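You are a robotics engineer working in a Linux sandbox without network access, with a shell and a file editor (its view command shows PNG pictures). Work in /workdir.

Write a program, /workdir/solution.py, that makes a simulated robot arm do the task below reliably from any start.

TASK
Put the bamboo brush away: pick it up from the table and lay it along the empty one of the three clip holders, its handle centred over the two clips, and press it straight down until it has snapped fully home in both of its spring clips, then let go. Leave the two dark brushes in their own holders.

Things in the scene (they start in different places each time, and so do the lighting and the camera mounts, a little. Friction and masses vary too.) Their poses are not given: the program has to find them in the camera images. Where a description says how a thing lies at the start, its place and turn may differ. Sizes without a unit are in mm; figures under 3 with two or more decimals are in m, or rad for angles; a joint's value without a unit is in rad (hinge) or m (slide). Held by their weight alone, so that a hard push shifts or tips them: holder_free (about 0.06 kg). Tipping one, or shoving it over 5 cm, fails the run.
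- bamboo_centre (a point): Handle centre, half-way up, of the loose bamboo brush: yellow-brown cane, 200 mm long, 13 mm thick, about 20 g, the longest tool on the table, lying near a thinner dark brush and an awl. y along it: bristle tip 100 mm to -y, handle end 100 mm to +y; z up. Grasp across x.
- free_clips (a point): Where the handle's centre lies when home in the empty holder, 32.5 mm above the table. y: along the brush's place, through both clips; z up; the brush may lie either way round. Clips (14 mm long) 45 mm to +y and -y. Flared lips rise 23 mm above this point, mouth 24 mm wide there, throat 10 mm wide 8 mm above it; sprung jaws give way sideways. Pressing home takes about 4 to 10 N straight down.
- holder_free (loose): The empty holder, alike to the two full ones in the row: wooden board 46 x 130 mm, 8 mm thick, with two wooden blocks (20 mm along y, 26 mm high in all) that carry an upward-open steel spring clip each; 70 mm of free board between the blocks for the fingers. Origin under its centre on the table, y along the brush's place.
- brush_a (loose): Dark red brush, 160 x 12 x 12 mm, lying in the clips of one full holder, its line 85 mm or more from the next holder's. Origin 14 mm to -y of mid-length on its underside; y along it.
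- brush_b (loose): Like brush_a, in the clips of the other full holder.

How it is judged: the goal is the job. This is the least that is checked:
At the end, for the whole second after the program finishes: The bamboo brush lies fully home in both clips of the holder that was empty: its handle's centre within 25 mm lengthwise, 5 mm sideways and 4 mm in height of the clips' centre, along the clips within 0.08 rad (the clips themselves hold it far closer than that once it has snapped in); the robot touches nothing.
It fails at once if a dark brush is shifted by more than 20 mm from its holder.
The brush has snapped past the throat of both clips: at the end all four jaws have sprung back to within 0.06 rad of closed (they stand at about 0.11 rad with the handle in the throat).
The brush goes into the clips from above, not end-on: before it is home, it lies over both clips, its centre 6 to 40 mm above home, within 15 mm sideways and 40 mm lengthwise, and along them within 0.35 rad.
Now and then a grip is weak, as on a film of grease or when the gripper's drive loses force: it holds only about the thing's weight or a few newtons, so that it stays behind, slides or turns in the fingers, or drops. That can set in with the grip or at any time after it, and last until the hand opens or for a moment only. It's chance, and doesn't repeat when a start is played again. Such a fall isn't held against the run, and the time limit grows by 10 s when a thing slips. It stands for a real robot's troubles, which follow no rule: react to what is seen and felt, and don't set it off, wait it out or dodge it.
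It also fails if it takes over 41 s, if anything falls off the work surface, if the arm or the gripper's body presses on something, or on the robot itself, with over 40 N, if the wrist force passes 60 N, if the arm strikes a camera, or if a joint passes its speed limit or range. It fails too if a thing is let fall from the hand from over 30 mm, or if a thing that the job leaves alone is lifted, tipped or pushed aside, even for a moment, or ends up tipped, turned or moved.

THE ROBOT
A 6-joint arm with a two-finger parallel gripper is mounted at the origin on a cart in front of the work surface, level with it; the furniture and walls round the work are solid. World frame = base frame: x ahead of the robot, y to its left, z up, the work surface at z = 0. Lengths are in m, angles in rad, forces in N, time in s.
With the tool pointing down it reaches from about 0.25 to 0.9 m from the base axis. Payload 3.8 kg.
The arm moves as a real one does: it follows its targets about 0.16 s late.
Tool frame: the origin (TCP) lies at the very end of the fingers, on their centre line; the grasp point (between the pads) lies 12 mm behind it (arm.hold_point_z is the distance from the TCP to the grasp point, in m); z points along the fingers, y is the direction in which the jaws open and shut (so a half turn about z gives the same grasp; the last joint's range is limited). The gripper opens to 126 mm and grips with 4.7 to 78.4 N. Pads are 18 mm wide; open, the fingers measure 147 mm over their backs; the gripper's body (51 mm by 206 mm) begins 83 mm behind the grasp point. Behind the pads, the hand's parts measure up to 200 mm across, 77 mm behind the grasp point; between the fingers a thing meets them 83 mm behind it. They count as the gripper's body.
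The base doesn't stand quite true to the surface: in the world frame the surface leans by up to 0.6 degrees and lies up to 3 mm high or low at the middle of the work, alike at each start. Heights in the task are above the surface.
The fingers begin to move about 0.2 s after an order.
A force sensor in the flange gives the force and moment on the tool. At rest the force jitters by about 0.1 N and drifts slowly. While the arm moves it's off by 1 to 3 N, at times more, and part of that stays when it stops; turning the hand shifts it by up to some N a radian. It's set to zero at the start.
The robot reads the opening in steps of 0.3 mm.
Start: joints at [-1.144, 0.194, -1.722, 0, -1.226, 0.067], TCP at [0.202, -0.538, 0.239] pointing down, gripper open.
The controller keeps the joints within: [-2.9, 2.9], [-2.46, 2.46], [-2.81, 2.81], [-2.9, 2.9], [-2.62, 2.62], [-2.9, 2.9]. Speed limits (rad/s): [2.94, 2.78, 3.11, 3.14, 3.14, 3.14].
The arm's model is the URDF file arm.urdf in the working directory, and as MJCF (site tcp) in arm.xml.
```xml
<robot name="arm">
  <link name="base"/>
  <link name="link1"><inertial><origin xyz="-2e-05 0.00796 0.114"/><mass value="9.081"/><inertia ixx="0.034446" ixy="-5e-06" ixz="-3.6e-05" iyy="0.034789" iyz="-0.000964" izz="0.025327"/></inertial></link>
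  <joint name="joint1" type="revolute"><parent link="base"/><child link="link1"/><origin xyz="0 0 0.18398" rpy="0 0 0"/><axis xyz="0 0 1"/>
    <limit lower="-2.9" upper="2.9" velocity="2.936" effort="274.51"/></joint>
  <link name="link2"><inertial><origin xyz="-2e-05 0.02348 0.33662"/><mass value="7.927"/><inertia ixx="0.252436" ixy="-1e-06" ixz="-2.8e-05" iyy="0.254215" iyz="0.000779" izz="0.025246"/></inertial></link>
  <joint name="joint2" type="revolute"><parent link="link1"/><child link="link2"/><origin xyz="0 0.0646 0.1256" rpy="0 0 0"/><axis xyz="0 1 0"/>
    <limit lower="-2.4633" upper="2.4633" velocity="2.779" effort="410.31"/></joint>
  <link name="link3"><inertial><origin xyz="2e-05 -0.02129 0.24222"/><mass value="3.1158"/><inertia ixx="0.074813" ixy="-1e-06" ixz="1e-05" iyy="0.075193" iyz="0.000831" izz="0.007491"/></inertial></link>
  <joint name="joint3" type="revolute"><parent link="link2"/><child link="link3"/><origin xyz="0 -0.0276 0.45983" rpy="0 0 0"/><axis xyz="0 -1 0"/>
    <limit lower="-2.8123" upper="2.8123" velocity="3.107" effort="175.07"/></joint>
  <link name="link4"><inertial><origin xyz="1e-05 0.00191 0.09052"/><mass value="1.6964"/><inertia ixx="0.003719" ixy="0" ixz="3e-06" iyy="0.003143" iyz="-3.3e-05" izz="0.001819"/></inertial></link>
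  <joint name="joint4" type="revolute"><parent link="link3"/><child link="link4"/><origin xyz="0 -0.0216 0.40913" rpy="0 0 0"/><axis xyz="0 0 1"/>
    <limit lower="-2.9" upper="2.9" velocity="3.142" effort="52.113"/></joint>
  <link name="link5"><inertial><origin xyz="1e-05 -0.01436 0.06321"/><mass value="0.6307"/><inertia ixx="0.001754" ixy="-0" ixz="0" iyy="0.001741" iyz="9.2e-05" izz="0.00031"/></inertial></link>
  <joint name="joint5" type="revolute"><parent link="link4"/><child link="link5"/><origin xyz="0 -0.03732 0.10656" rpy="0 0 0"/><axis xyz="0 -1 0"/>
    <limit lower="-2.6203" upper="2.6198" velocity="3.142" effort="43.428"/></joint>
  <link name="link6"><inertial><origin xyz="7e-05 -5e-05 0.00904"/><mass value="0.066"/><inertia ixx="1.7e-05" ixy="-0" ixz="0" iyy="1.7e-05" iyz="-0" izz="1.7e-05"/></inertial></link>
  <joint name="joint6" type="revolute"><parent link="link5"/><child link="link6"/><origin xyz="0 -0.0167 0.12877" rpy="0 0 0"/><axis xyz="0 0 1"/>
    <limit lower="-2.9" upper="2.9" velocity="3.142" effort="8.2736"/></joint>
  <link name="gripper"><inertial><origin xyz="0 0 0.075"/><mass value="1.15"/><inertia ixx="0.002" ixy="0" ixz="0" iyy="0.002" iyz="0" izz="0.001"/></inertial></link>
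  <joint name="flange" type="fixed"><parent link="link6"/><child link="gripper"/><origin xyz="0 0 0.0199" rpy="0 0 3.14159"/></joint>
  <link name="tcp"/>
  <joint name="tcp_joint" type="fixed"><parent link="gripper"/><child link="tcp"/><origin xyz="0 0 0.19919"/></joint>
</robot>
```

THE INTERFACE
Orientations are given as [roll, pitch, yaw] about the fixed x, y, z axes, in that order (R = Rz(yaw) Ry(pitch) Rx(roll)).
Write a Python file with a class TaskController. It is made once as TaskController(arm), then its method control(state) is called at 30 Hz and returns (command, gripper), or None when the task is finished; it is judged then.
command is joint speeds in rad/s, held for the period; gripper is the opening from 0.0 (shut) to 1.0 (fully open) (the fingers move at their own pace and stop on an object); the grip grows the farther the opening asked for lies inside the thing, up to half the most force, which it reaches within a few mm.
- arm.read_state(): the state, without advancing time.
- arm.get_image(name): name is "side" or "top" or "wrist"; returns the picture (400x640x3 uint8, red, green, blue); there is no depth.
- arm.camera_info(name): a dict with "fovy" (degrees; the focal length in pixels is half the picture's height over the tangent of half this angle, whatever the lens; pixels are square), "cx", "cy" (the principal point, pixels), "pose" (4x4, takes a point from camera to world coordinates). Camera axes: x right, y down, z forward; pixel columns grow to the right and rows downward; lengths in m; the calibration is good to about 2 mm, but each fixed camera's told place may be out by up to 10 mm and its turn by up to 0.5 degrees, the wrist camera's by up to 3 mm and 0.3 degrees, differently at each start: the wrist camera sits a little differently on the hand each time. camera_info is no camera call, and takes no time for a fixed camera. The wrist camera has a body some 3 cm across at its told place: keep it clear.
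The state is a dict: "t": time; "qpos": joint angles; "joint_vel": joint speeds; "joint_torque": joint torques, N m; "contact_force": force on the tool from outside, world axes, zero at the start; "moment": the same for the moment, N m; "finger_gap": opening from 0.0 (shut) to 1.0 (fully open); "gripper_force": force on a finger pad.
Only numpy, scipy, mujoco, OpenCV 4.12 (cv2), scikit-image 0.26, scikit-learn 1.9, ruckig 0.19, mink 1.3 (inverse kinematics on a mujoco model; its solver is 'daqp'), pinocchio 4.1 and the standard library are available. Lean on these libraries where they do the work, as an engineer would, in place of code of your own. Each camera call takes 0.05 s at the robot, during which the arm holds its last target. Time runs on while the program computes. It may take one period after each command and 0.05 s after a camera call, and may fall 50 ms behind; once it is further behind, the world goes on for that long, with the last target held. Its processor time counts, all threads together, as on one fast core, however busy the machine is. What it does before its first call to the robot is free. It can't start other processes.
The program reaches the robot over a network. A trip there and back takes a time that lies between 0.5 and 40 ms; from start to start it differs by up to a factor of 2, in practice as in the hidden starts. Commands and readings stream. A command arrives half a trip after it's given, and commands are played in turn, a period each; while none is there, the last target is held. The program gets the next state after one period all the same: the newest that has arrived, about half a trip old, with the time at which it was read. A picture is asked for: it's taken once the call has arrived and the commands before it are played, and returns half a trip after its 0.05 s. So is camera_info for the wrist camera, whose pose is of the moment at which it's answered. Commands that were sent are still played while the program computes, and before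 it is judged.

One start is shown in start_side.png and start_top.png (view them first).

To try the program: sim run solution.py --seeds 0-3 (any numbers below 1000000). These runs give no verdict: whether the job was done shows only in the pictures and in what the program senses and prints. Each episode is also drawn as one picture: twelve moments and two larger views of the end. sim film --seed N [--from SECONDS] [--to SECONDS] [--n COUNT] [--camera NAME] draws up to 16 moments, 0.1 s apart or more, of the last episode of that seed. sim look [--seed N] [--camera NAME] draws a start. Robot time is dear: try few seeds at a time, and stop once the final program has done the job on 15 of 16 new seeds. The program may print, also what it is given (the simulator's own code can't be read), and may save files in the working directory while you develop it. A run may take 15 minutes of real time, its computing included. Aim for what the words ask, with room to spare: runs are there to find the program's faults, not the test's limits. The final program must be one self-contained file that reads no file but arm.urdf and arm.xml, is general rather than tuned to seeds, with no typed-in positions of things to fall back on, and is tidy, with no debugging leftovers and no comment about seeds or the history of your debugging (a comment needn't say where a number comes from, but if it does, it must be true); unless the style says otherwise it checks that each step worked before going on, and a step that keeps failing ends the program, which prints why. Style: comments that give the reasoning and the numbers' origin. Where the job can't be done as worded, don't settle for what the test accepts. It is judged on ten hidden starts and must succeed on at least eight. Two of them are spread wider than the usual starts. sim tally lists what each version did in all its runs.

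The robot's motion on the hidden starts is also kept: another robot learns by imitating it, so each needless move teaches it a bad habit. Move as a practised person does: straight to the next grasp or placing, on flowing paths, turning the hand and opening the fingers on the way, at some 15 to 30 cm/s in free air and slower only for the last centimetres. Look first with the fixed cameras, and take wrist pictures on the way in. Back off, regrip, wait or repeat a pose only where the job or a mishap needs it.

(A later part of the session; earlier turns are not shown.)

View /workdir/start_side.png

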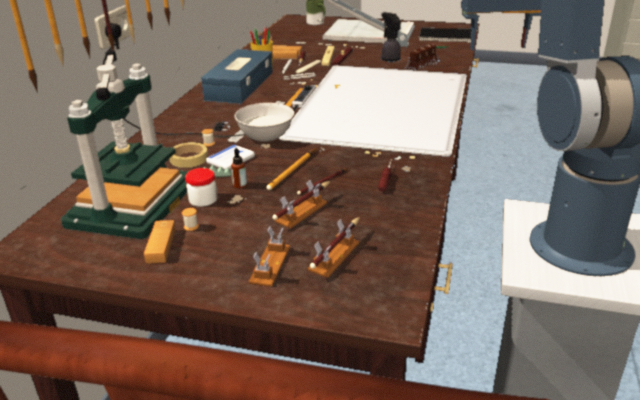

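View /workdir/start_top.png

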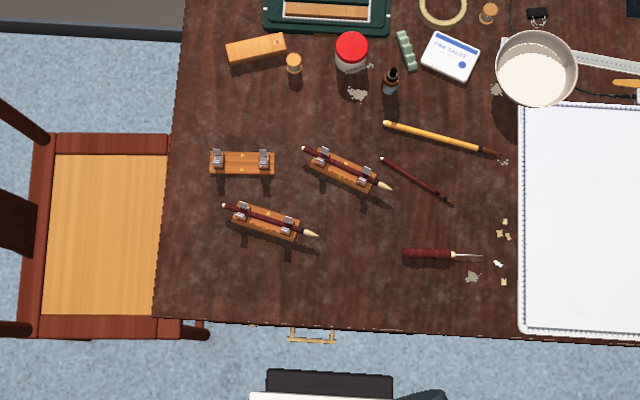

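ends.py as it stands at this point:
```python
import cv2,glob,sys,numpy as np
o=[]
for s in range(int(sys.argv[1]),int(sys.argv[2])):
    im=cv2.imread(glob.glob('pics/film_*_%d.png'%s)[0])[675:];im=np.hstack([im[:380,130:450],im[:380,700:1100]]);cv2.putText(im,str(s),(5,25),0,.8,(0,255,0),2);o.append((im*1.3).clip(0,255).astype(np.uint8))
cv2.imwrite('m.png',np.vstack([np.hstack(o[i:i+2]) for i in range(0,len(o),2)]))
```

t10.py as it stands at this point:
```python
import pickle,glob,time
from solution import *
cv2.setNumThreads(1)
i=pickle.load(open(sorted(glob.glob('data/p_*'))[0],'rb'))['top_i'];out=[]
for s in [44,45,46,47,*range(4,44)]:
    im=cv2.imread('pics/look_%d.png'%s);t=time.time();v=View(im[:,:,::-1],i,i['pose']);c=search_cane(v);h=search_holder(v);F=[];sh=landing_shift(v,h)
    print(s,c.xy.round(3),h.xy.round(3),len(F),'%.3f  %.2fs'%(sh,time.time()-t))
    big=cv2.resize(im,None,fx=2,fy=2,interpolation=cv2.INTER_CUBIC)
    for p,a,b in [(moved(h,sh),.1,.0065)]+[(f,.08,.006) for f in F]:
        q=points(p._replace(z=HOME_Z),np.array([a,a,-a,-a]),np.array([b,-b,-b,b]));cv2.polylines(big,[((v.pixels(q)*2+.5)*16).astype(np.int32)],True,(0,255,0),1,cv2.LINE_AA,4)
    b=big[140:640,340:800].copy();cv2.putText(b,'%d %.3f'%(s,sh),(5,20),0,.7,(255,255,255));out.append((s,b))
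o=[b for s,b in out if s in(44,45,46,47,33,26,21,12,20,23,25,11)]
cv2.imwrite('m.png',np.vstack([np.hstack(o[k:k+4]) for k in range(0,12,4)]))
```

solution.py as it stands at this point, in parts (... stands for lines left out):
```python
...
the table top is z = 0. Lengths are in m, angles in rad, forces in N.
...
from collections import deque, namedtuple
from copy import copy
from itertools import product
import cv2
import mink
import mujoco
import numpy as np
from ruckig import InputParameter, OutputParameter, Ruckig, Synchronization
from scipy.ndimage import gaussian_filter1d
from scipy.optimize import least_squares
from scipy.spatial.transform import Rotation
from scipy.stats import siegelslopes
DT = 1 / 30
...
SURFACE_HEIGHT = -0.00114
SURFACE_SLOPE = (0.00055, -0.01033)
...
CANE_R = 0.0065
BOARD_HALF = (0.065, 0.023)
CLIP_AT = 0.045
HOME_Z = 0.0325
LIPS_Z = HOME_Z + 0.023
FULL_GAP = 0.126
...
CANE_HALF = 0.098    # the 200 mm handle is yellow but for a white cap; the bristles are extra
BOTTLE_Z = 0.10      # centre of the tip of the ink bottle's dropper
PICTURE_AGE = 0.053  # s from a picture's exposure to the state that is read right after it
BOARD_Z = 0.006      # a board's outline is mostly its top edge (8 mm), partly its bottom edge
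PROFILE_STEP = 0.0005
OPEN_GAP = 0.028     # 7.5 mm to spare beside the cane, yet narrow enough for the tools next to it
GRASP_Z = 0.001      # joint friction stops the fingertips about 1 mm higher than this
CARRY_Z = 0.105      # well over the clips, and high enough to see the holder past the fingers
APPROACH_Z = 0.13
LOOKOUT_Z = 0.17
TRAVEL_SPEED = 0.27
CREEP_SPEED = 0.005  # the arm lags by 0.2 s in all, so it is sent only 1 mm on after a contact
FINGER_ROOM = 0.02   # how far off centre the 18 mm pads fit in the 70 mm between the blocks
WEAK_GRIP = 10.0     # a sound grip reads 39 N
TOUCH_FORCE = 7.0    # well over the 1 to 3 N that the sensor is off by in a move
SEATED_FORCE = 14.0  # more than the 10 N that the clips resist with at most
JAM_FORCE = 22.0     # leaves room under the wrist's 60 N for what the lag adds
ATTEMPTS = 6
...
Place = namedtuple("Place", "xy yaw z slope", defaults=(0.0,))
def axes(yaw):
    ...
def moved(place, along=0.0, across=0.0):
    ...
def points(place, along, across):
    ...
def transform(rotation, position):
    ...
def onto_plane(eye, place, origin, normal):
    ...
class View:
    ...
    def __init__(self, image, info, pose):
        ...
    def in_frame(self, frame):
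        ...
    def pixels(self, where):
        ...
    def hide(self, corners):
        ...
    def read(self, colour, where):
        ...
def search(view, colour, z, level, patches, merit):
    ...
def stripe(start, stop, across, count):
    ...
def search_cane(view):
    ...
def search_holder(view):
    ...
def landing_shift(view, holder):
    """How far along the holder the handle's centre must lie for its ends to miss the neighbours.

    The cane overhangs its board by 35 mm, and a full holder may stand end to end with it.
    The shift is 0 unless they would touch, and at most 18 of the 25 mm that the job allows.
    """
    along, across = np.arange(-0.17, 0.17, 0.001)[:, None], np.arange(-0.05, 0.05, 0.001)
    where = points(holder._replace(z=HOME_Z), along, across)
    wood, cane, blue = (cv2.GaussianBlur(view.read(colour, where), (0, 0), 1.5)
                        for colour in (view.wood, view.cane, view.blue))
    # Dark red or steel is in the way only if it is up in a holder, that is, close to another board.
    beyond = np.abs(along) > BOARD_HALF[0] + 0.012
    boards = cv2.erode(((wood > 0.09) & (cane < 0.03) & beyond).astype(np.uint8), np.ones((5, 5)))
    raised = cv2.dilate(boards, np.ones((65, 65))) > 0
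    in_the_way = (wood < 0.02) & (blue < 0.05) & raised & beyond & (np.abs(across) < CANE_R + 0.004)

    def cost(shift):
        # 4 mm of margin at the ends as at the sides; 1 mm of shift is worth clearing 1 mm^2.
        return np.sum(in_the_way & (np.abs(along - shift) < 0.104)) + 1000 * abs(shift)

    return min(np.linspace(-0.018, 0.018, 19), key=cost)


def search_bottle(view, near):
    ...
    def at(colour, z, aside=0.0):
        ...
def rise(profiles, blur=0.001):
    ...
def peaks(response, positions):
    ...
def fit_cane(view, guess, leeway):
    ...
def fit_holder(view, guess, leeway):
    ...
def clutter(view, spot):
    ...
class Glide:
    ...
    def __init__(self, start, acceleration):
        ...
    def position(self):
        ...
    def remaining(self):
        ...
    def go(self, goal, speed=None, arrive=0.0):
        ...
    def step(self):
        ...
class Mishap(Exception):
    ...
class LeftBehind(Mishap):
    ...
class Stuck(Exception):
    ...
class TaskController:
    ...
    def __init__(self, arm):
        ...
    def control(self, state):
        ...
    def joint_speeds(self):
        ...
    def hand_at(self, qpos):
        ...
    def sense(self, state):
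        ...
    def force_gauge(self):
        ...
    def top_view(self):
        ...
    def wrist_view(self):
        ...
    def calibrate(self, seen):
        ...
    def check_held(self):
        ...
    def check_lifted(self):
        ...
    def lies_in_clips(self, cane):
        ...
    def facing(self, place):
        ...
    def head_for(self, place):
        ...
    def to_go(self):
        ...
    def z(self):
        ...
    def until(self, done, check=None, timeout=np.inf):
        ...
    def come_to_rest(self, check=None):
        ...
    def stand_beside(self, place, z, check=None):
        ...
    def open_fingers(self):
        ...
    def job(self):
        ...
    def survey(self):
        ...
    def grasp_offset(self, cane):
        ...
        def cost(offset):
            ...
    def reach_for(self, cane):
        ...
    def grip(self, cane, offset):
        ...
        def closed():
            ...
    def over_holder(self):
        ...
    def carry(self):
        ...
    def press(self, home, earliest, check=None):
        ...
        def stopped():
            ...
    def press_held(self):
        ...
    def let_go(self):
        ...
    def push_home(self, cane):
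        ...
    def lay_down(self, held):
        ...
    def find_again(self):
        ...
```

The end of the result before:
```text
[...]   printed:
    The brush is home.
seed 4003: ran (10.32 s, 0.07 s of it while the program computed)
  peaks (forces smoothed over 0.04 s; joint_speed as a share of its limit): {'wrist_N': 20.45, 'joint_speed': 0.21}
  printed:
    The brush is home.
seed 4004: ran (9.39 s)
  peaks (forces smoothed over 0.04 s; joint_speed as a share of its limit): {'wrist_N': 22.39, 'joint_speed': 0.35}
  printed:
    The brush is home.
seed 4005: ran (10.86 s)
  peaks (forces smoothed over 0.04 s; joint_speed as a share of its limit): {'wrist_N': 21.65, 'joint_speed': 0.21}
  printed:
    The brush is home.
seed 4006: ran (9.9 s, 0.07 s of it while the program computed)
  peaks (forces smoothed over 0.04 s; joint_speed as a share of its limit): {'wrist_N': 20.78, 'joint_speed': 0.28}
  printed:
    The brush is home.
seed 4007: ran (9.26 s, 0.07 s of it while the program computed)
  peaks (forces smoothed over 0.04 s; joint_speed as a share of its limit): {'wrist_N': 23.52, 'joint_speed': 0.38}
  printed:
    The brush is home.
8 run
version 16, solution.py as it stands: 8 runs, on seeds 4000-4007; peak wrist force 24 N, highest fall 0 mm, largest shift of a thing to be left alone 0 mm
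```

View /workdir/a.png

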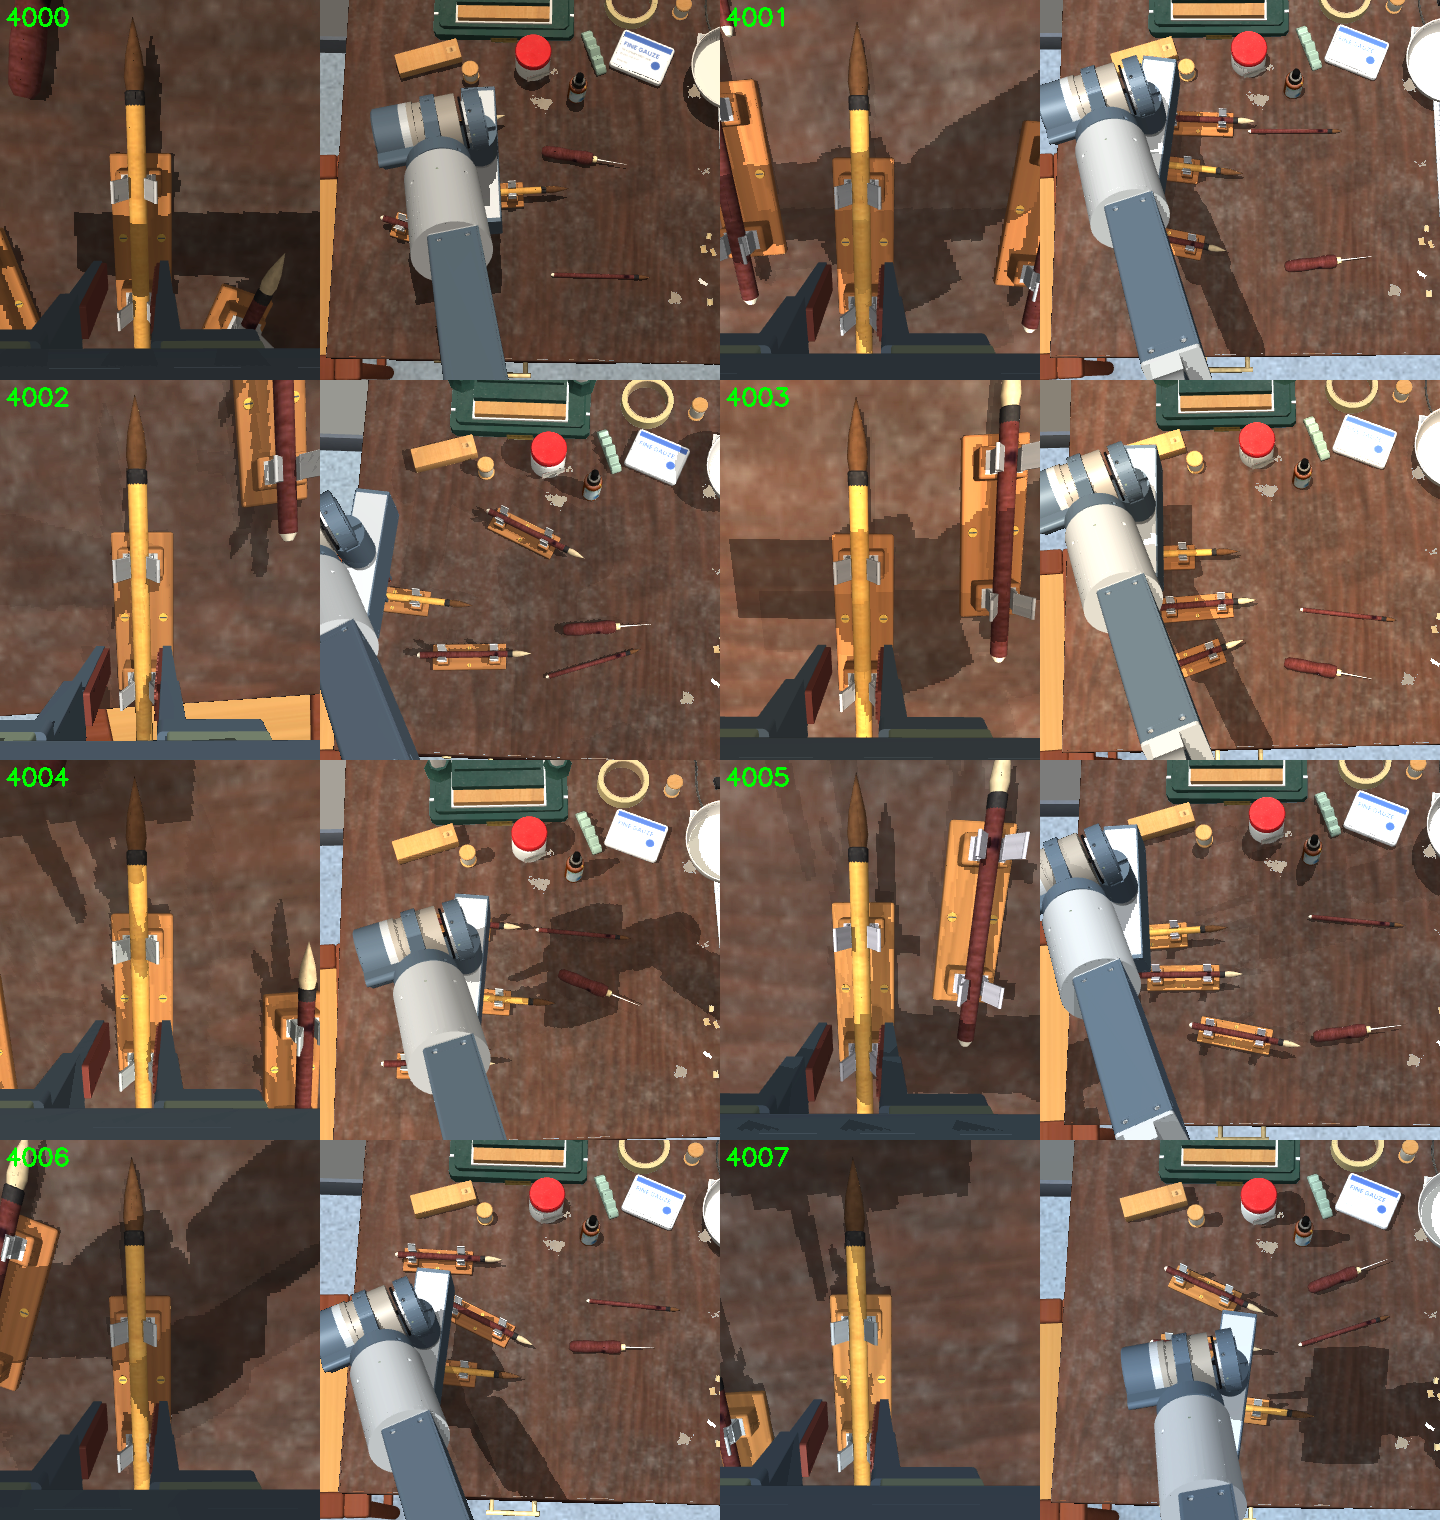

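```bash
cd /workdir; sim tally | tail -2; ls pics | grep -E '_40(0[89]|1[0-5])' ; sim run solution.py --seeds 4008-4015 | grep -v drawn; python ends.py 4008 4016; sim tally | tail -4; awk 'length>120' solution.py; grep -n -i -E 'seed|debug|pickle' solution.py
```

View /workdir/m.png

```text
version 15, dev.py: 2 runs, on seeds 12,3014; peak wrist force 22 N, highest fall 0 mm, largest shift of a thing to be left alone 0 mm
version 16, solution.py as it stands: 8 runs, on seeds 4000-4007; peak wrist force 24 N, highest fall 0 mm, largest shift of a thing to be left alone 0 mm
seed 4008: ran (10.03 s, 0.14 s of it while the program computed)
  peaks (forces smoothed over 0.04 s; joint_speed as a share of its limit): {'wrist_N': 21.25, 'joint_speed': 0.25}
  printed:
    The brush is home.
seed 4009: ran (10.22 s, 0.16 s of it while the program computed)
  peaks (forces smoothed over 0.04 s; joint_speed as a share of its limit): {'wrist_N': 21.2, 'joint_speed': 0.27}
  printed:
    The brush is home.
seed 4010: ran (10.07 s, 0.14 s of it while the program computed)
  peaks (forces smoothed over 0.04 s; joint_speed as a share of its limit): {'wrist_N': 24.18, 'joint_speed': 0.21}
  printed:
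    The brush goes 16 mm off centre: a dark brush is in its end's way.
    The brush is home.
seed 4011: ran (11.69 s, 0.17 s of it while the program computed)
  peaks (forces smoothed over 0.04 s; joint_speed as a share of its limit): {'wrist_N': 23.3, 'joint_speed': 0.2}
  printed:
    Gripping again: the grip lost its force.
    The brush is home.
seed 4012: ran (10.16 s)
  peaks (forces smoothed over 0.04 s; joint_speed as a share of its limit): {'wrist_N': 19.44, 'joint_speed': 0.29}
  printed:
    The brush is home.
seed 4013: ran (10.62 s, 0.1 s of it while the program computed)
  peaks (forces smoothed over 0.04 s; joint_speed as a share of its limit): {'wrist_N': 20.94, 'joint_speed': 0.26}
  printed:
    The brush is home.
seed 4014: ran (10.22 s)
  peaks (forces smoothed over 0.04 s; joint_speed as a share of its limit): {'wrist_N': 20.83, 'joint_speed': 0.23}
  printed:
    The brush is home.
seed 4015: ran (9.95 s, 0.06 s of it while the program computed)
  peaks (forces smoothed over 0.04 s; joint_speed as a share of its limit): {'wrist_N': 21.16, 'joint_speed': 0.24}
  printed:
    The brush is home.
8 run
version 13, solution.py: 16 runs, on seeds 3000-3015; peak wrist force 25 N, highest fall 0 mm, largest shift of a thing to be left alone 2 mm
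version 14, dev.py: 1 runs, on seeds 3014; peak wrist force 21 N, highest fall 0 mm, largest shift of a thing to be left alone 1 mm
version 15, dev.py: 2 runs, on seeds 12,3014; peak wrist force 22 N, highest fall 0 mm, largest shift of a thing to be left alone 0 mm
version 16, solution.py as it stands: 16 runs, on seeds 4000-4015; peak wrist force 24 N, highest fall 0 mm, largest shift of a thing to be left alone 0 mm
```

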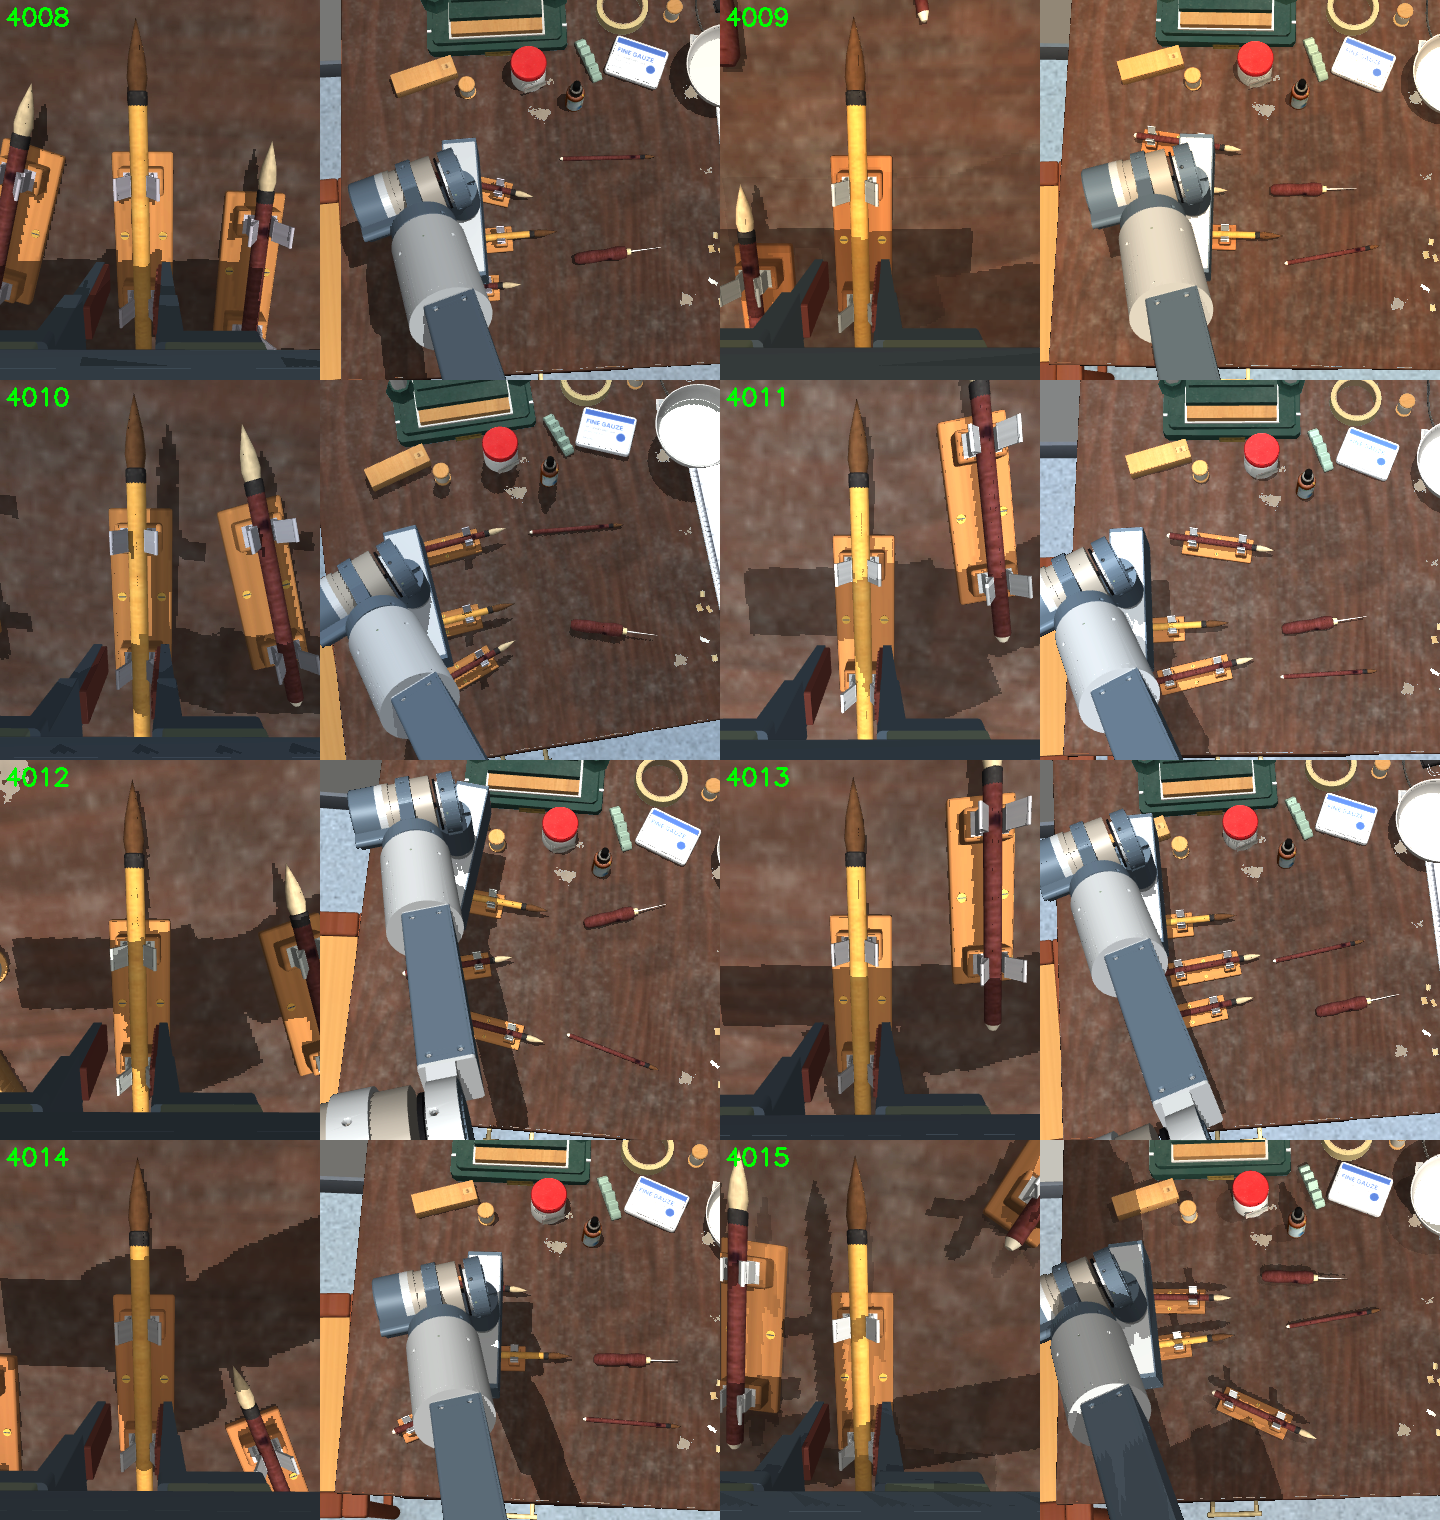

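```bash
cd /workdir; sim look --seed 4010 --camera top; cat > t11.py <<'E'
import pickle,glob
from solution import *
i=pickle.load(open(sorted(glob.glob('data/p_*'))[0],'rb'))['top_i'];rows=[]
for s in (49,44,12,20):
    im=cv2.imread('pics/look_%d.png'%s);v=View(im[:,:,::-1],i,i['pose']);h=search_holder(v);print(s,landing_shift(v,h))
    w=points(h._replace(z=HOME_Z),np.arange(-.17,.17,.001),np.arange(-.05,.05,.001)[:,None])
    rgb=cv2.remap(im,v.pixels(w),None,1);wood,cane,blue=(cv2.GaussianBlur(v.read(c,w),(0,0),1.5) for c in(v.wood,v.cane,v.blue))
    m=wood<.02;o=rgb.copy();o[m]=(0,255,0)
    for name,sl in (('-',np.s_[38:62,60:92]),('+',np.s_[38:62,248:280])):
        if m[sl].any(): print('  ',name,m[sl].sum(),'cane',np.percentile(cane[sl][m[sl]],[10,50,90]).round(3),'blue',np.percentile(blue[sl][m[sl]],[10,50,90]).round(3))
    print('   table cane',np.median(cane).round(3),'blue',np.median(blue).round(3),'wood',np.median(wood).round(3))
    rows.append(np.hstack([rgb,o]))
cv2.imwrite('m.png',cv2.resize(np.vstack(rows),None,fx=2.5,fy=2.5))
E
python t11.py
```

View /workdir/m.png

```text
picture: /workdir/pics/look_49.png
49 0.018
   - 115 cane [-0.053 -0.05  -0.045] blue [-0.091 -0.088 -0.083]
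   table cane -0.065 blue -0.134 wood 0.032
44 0.018
   - 139 cane [-0.239 -0.2   -0.054] blue [-0.263 -0.224 -0.06 ]
   table cane -0.061 blue -0.172 wood 0.045
12 0.008000000000000004
   - 19 cane [-0.237 -0.208 -0.181] blue [-0.261 -0.24  -0.218]
   table cane -0.066 blue -0.157 wood 0.039
20 3.469446951953614e-18
   table cane -0.059 blue -0.128 wood 0.034
```

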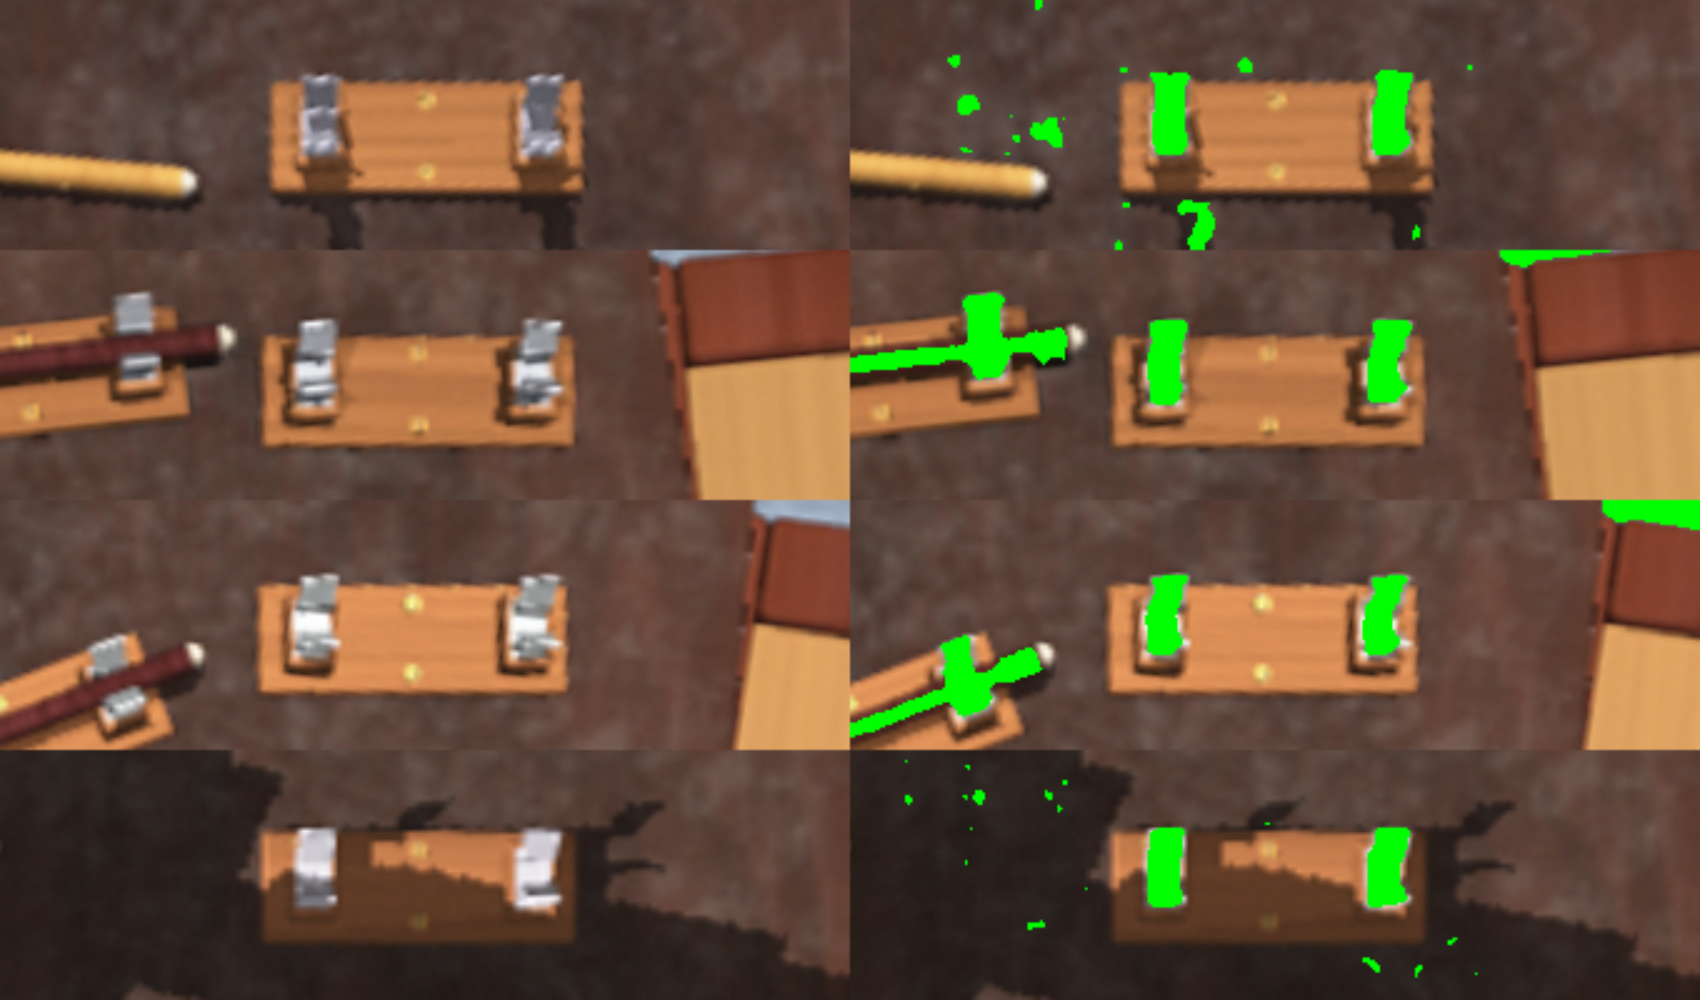

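```bash
cd /workdir; python - <<'E'
s=open('solution.py').read()
a="    in_the_way = (wood < 0.02) & (blue < 0.05) & raised & beyond & (np.abs(across) < CANE_R + 0.004)\n"
assert s.count(a)==1
s=s.replace(a,"""    dark_red = (wood < 0.02) & (cane < -0.12)  # it reads about -0.2, the table about -0.06
    steel = (wood < 0.01) & (np.abs(blue) < 0.04)
    in_the_way = (dark_red | steel) & raised & beyond & (np.abs(across) < CANE_R + 0.004)
""")
open('solution.py','w').write(s)
E
sed -i 's/\[44,45,46,47,/[49,44,45,46,47,/' t10.py; python t10.py | awk '{print $1,$(NF-1)}' | tr '\n' ';'; echo
sim run solution.py --seeds 4010,3014 | grep -v drawn; sim run solution.py --seeds 5000-5007 | grep -v drawn; python ends.py 5000 5008; sim tally | tail -1
```

View /workdir/m.png

```text
49 0.000;44 0.018;45 0.000;46 0.000;47 0.000;4 0.000;5 0.000;6 0.000;7 0.000;8 0.000;9 0.000;10 0.000;11 0.000;12 0.008;13 0.000;14 0.000;15 0.000;16 0.000;17 0.000;18 0.000;19 0.000;20 0.000;21 0.000;22 0.000;23 0.000;24 0.000;25 0.000;26 0.000;27 0.000;28 0.000;29 0.000;30 0.000;31 0.000;32 0.000;33 0.000;34 0.000;35 0.000;36 0.000;37 0.000;38 0.000;39 0.000;40 0.000;41 0.000;42 0.000;43 0.000;
seed 4010: ran (9.86 s)
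  peaks (forces smoothed over 0.04 s; joint_speed as a share of its limit): {'wrist_N': 24.86, 'joint_speed': 0.21}
  printed:
    The brush is home.
seed 3014: ran (10.52 s)
  peaks (forces smoothed over 0.04 s; joint_speed as a share of its limit): {'wrist_N': 20.48, 'joint_speed': 0.41}
  printed:
    The brush goes 18 mm off centre: a dark brush is in its end's way.
    The brush is home.
2 run
seed 5000: ran (10.39 s)
  peaks (forces smoothed over 0.04 s; joint_speed as a share of its limit): {'wrist_N': 24.06, 'joint_speed': 0.22}
  printed:
    The brush is home.
seed 5001: ran (9.99 s)
  peaks (forces smoothed over 0.04 s; joint_speed as a share of its limit): {'wrist_N': 23.71, 'joint_speed': 0.24}
  printed:
    The brush is home.
seed 5002: ran (9.76 s)
  peaks (forces smoothed over 0.04 s; joint_speed as a share of its limit): {'wrist_N': 21.2, 'joint_speed': 0.29}
  printed:
    The brush is home.
seed 5003: ran (11.22 s, 0.07 s of it while the program computed)
  peaks (forces smoothed over 0.04 s; joint_speed as a share of its limit): {'wrist_N': 21.92, 'joint_speed': 0.26}
  printed:
    Gripping again: the grip lost its force.
    The brush is home.
seed 5004: ran (9.72 s, 0.17 s of it while the program computed)
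  peaks (forces smoothed over 0.04 s; joint_speed as a share of its limit): {'wrist_N': 23.38, 'joint_speed': 0.22}
  printed:
    The brush is home.
seed 5005: ran (8.99 s, 0.07 s of it while the program computed)
  peaks (forces smoothed over 0.04 s; joint_speed as a share of its limit): {'wrist_N': 20.94, 'joint_speed': 0.24}
  printed:
    The brush is home.
seed 5006: ran (10.56 s)
  peaks (forces smoothed over 0.04 s; joint_speed as a share of its limit): {'wrist_N': 23.33, 'joint_speed': 0.24}
  printed:
    The brush is home.
seed 5007: ran (10.69 s)
  peaks (forces smoothed over 0.04 s; joint_speed as a share of its limit): {'wrist_N': 18.09, 'joint_speed': 0.21}
  printed:
    The brush is home.
8 run
version 17, solution.py as it stands: 10 runs, on seeds 3014,4010,5000-5007; peak wrist force 25 N, highest fall 0 mm, largest shift of a thing to be left alone 0 mm
```

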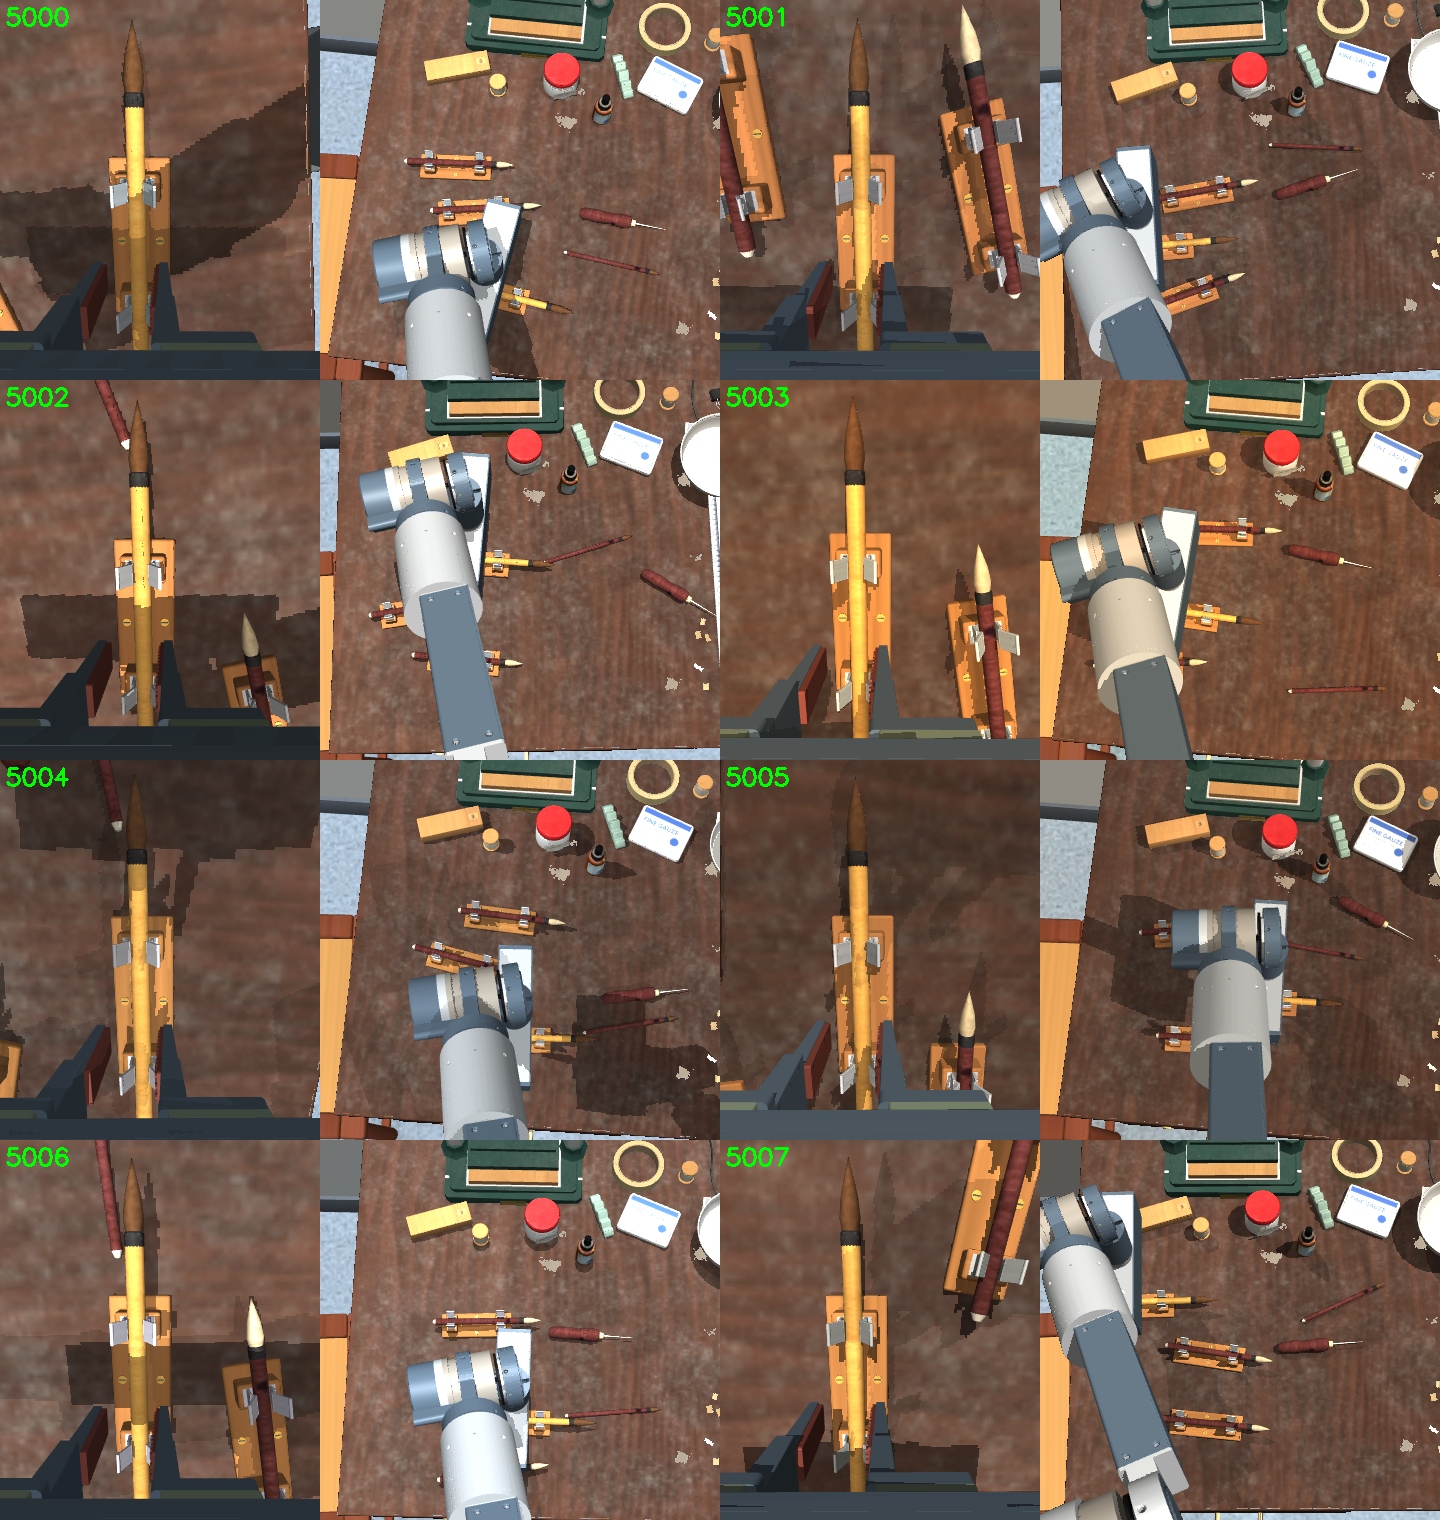

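```bash
cd /workdir; sim run solution.py --seeds 5008-5015 | grep -v drawn; python ends.py 5008 5016; sim tally | tail -1; sed -n 1,68p solution.py; awk 'length>120' solution.py; grep -n -i -E 'seed|debug|pickle' solution.py
```

View /workdir/m.png

```text
seed 5008: ran (9.96 s, 0.13 s of it while the program computed)
  peaks (forces smoothed over 0.04 s; joint_speed as a share of its limit): {'wrist_N': 23.26, 'joint_speed': 0.31}
  printed:
    The brush is home.
seed 5009: ran (10.59 s)
  peaks (forces smoothed over 0.04 s; joint_speed as a share of its limit): {'wrist_N': 20.57, 'joint_speed': 0.26}
  printed:
    The brush is home.
seed 5010: ran (9.78 s, 0.09 s of it while the program computed)
  peaks (forces smoothed over 0.04 s; joint_speed as a share of its limit): {'wrist_N': 21.14, 'joint_speed': 0.31}
  printed:
    The brush is home.
seed 5011: ran (10.19 s, 0.13 s of it while the program computed)
  peaks (forces smoothed over 0.04 s; joint_speed as a share of its limit): {'wrist_N': 22.91, 'joint_speed': 0.25}
  printed:
    The brush is home.
seed 5012: ran (9.36 s)
  peaks (forces smoothed over 0.04 s; joint_speed as a share of its limit): {'wrist_N': 23.36, 'joint_speed': 0.3}
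  printed:
    The brush is home.
seed 5013: ran (9.76 s)
  peaks (forces smoothed over 0.04 s; joint_speed as a share of its limit): {'wrist_N': 20.81, 'joint_speed': 0.25}
  printed:
    The brush is home.
seed 5014: ran (10.52 s)
  peaks (forces smoothed over 0.04 s; joint_speed as a share of its limit): {'wrist_N': 23.05, 'joint_speed': 0.22}
  printed:
    The brush is home.
seed 5015: ran (10.09 s)
  peaks (forces smoothed over 0.04 s; joint_speed as a share of its limit): {'wrist_N': 21.33, 'joint_speed': 0.19}
  printed:
    The brush is home.
8 run
version 17, solution.py as it stands: 18 runs, on seeds 3014,4010,5000-5015; peak wrist force 25 N, highest fall 0 mm, largest shift of a thing to be left alone 0 mm
"""Pick up the bamboo brush and snap it into the empty clip holder.

The top camera finds the brush and the holder to within some 2 cm. One wrist picture on the
way down to each brings that to about a millimetre. The press ends by force, and the height
at which that force comes says whether the brush is home.

Everything is worked out in the surface frame: the world frame, tilted and shifted so that
the table top is z = 0. Lengths are in m, angles in rad, forces in N.
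"""
from collections import deque, namedtuple
from copy import copy
from itertools import product

import cv2
import mink
import mujoco
import numpy as np
from ruckig import InputParameter, OutputParameter, Ruckig, Synchronization
from scipy.ndimage import gaussian_filter1d
from scipy.optimize import least_squares
from scipy.spatial.transform import Rotation
from scipy.stats import siegelslopes

DT = 1 / 30

# The table top in the world frame, which the task says is alike at each start: a plane fitted
# to six fingertip touches (residuals under 0.05 mm). Touching down in every run would be slow,
# as the arm is so stiff that contact at only 10 mm/s gave 43 N.
SURFACE_HEIGHT = -0.00114
SURFACE_SLOPE = (0.00055, -0.01033)

# From the task's description.
CANE_R = 0.0065
BOARD_HALF = (0.065, 0.023)
CLIP_AT = 0.045
HOME_Z = 0.0325
LIPS_Z = HOME_Z + 0.023
FULL_GAP = 0.126

# Measured in wrist pictures.
CANE_HALF = 0.098    # the 200 mm handle is yellow but for a white cap; the bristles are extra
BOTTLE_Z = 0.10      # centre of the tip of the ink bottle's dropper
PICTURE_AGE = 0.053  # s from a picture's exposure to the state that is read right after it

BOARD_Z = 0.006      # a board's outline is mostly its top edge (8 mm), partly its bottom edge
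PROFILE_STEP = 0.0005

OPEN_GAP = 0.028     # 7.5 mm to spare beside the cane, yet narrow enough for the tools next to it
GRASP_Z = 0.001      # joint friction stops the fingertips about 1 mm higher than this
CARRY_Z = 0.105      # well over the clips, and high enough to see the holder past the fingers
APPROACH_Z = 0.13
LOOKOUT_Z = 0.17
TRAVEL_SPEED = 0.27
CREEP_SPEED = 0.005  # the arm lags by 0.2 s in all, so it is sent only 1 mm on after a contact
FINGER_ROOM = 0.02   # how far off centre the 18 mm pads fit in the 70 mm between the blocks
WEAK_GRIP = 10.0     # a sound grip reads 39 N
TOUCH_FORCE = 7.0    # well over the 1 to 3 N that the sensor is off by in a move
SEATED_FORCE = 14.0  # more than the 10 N that the clips resist with at most
JAM_FORCE = 22.0     # leaves room under the wrist's 60 N for what the lag adds
ATTEMPTS = 6

# A line in space: its centre (xy, z), its heading, and its rise per unit of length.
Place = namedtuple("Place", "xy yaw z slope", defaults=(0.0,))


# ---------------------------------------------------------------------------- geometry

def axes(yaw):
```

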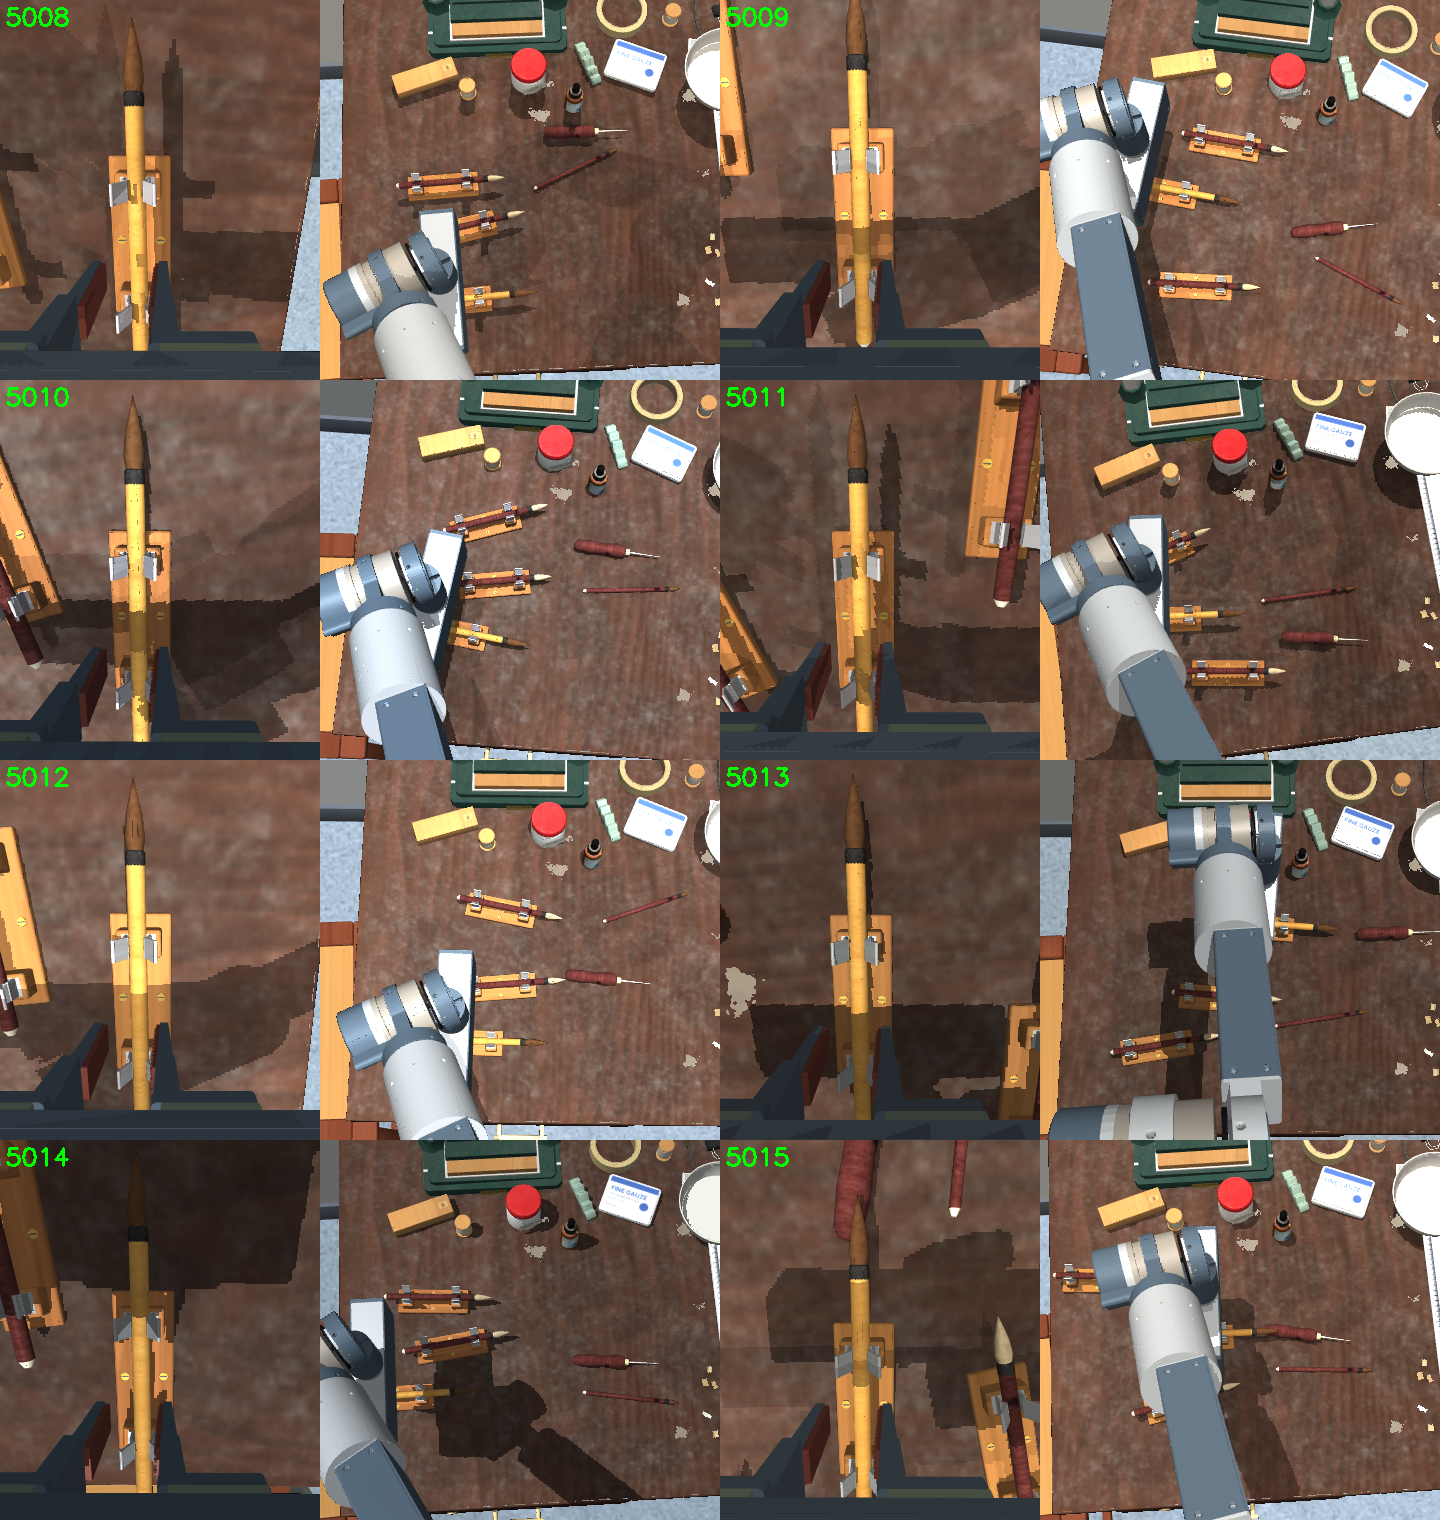

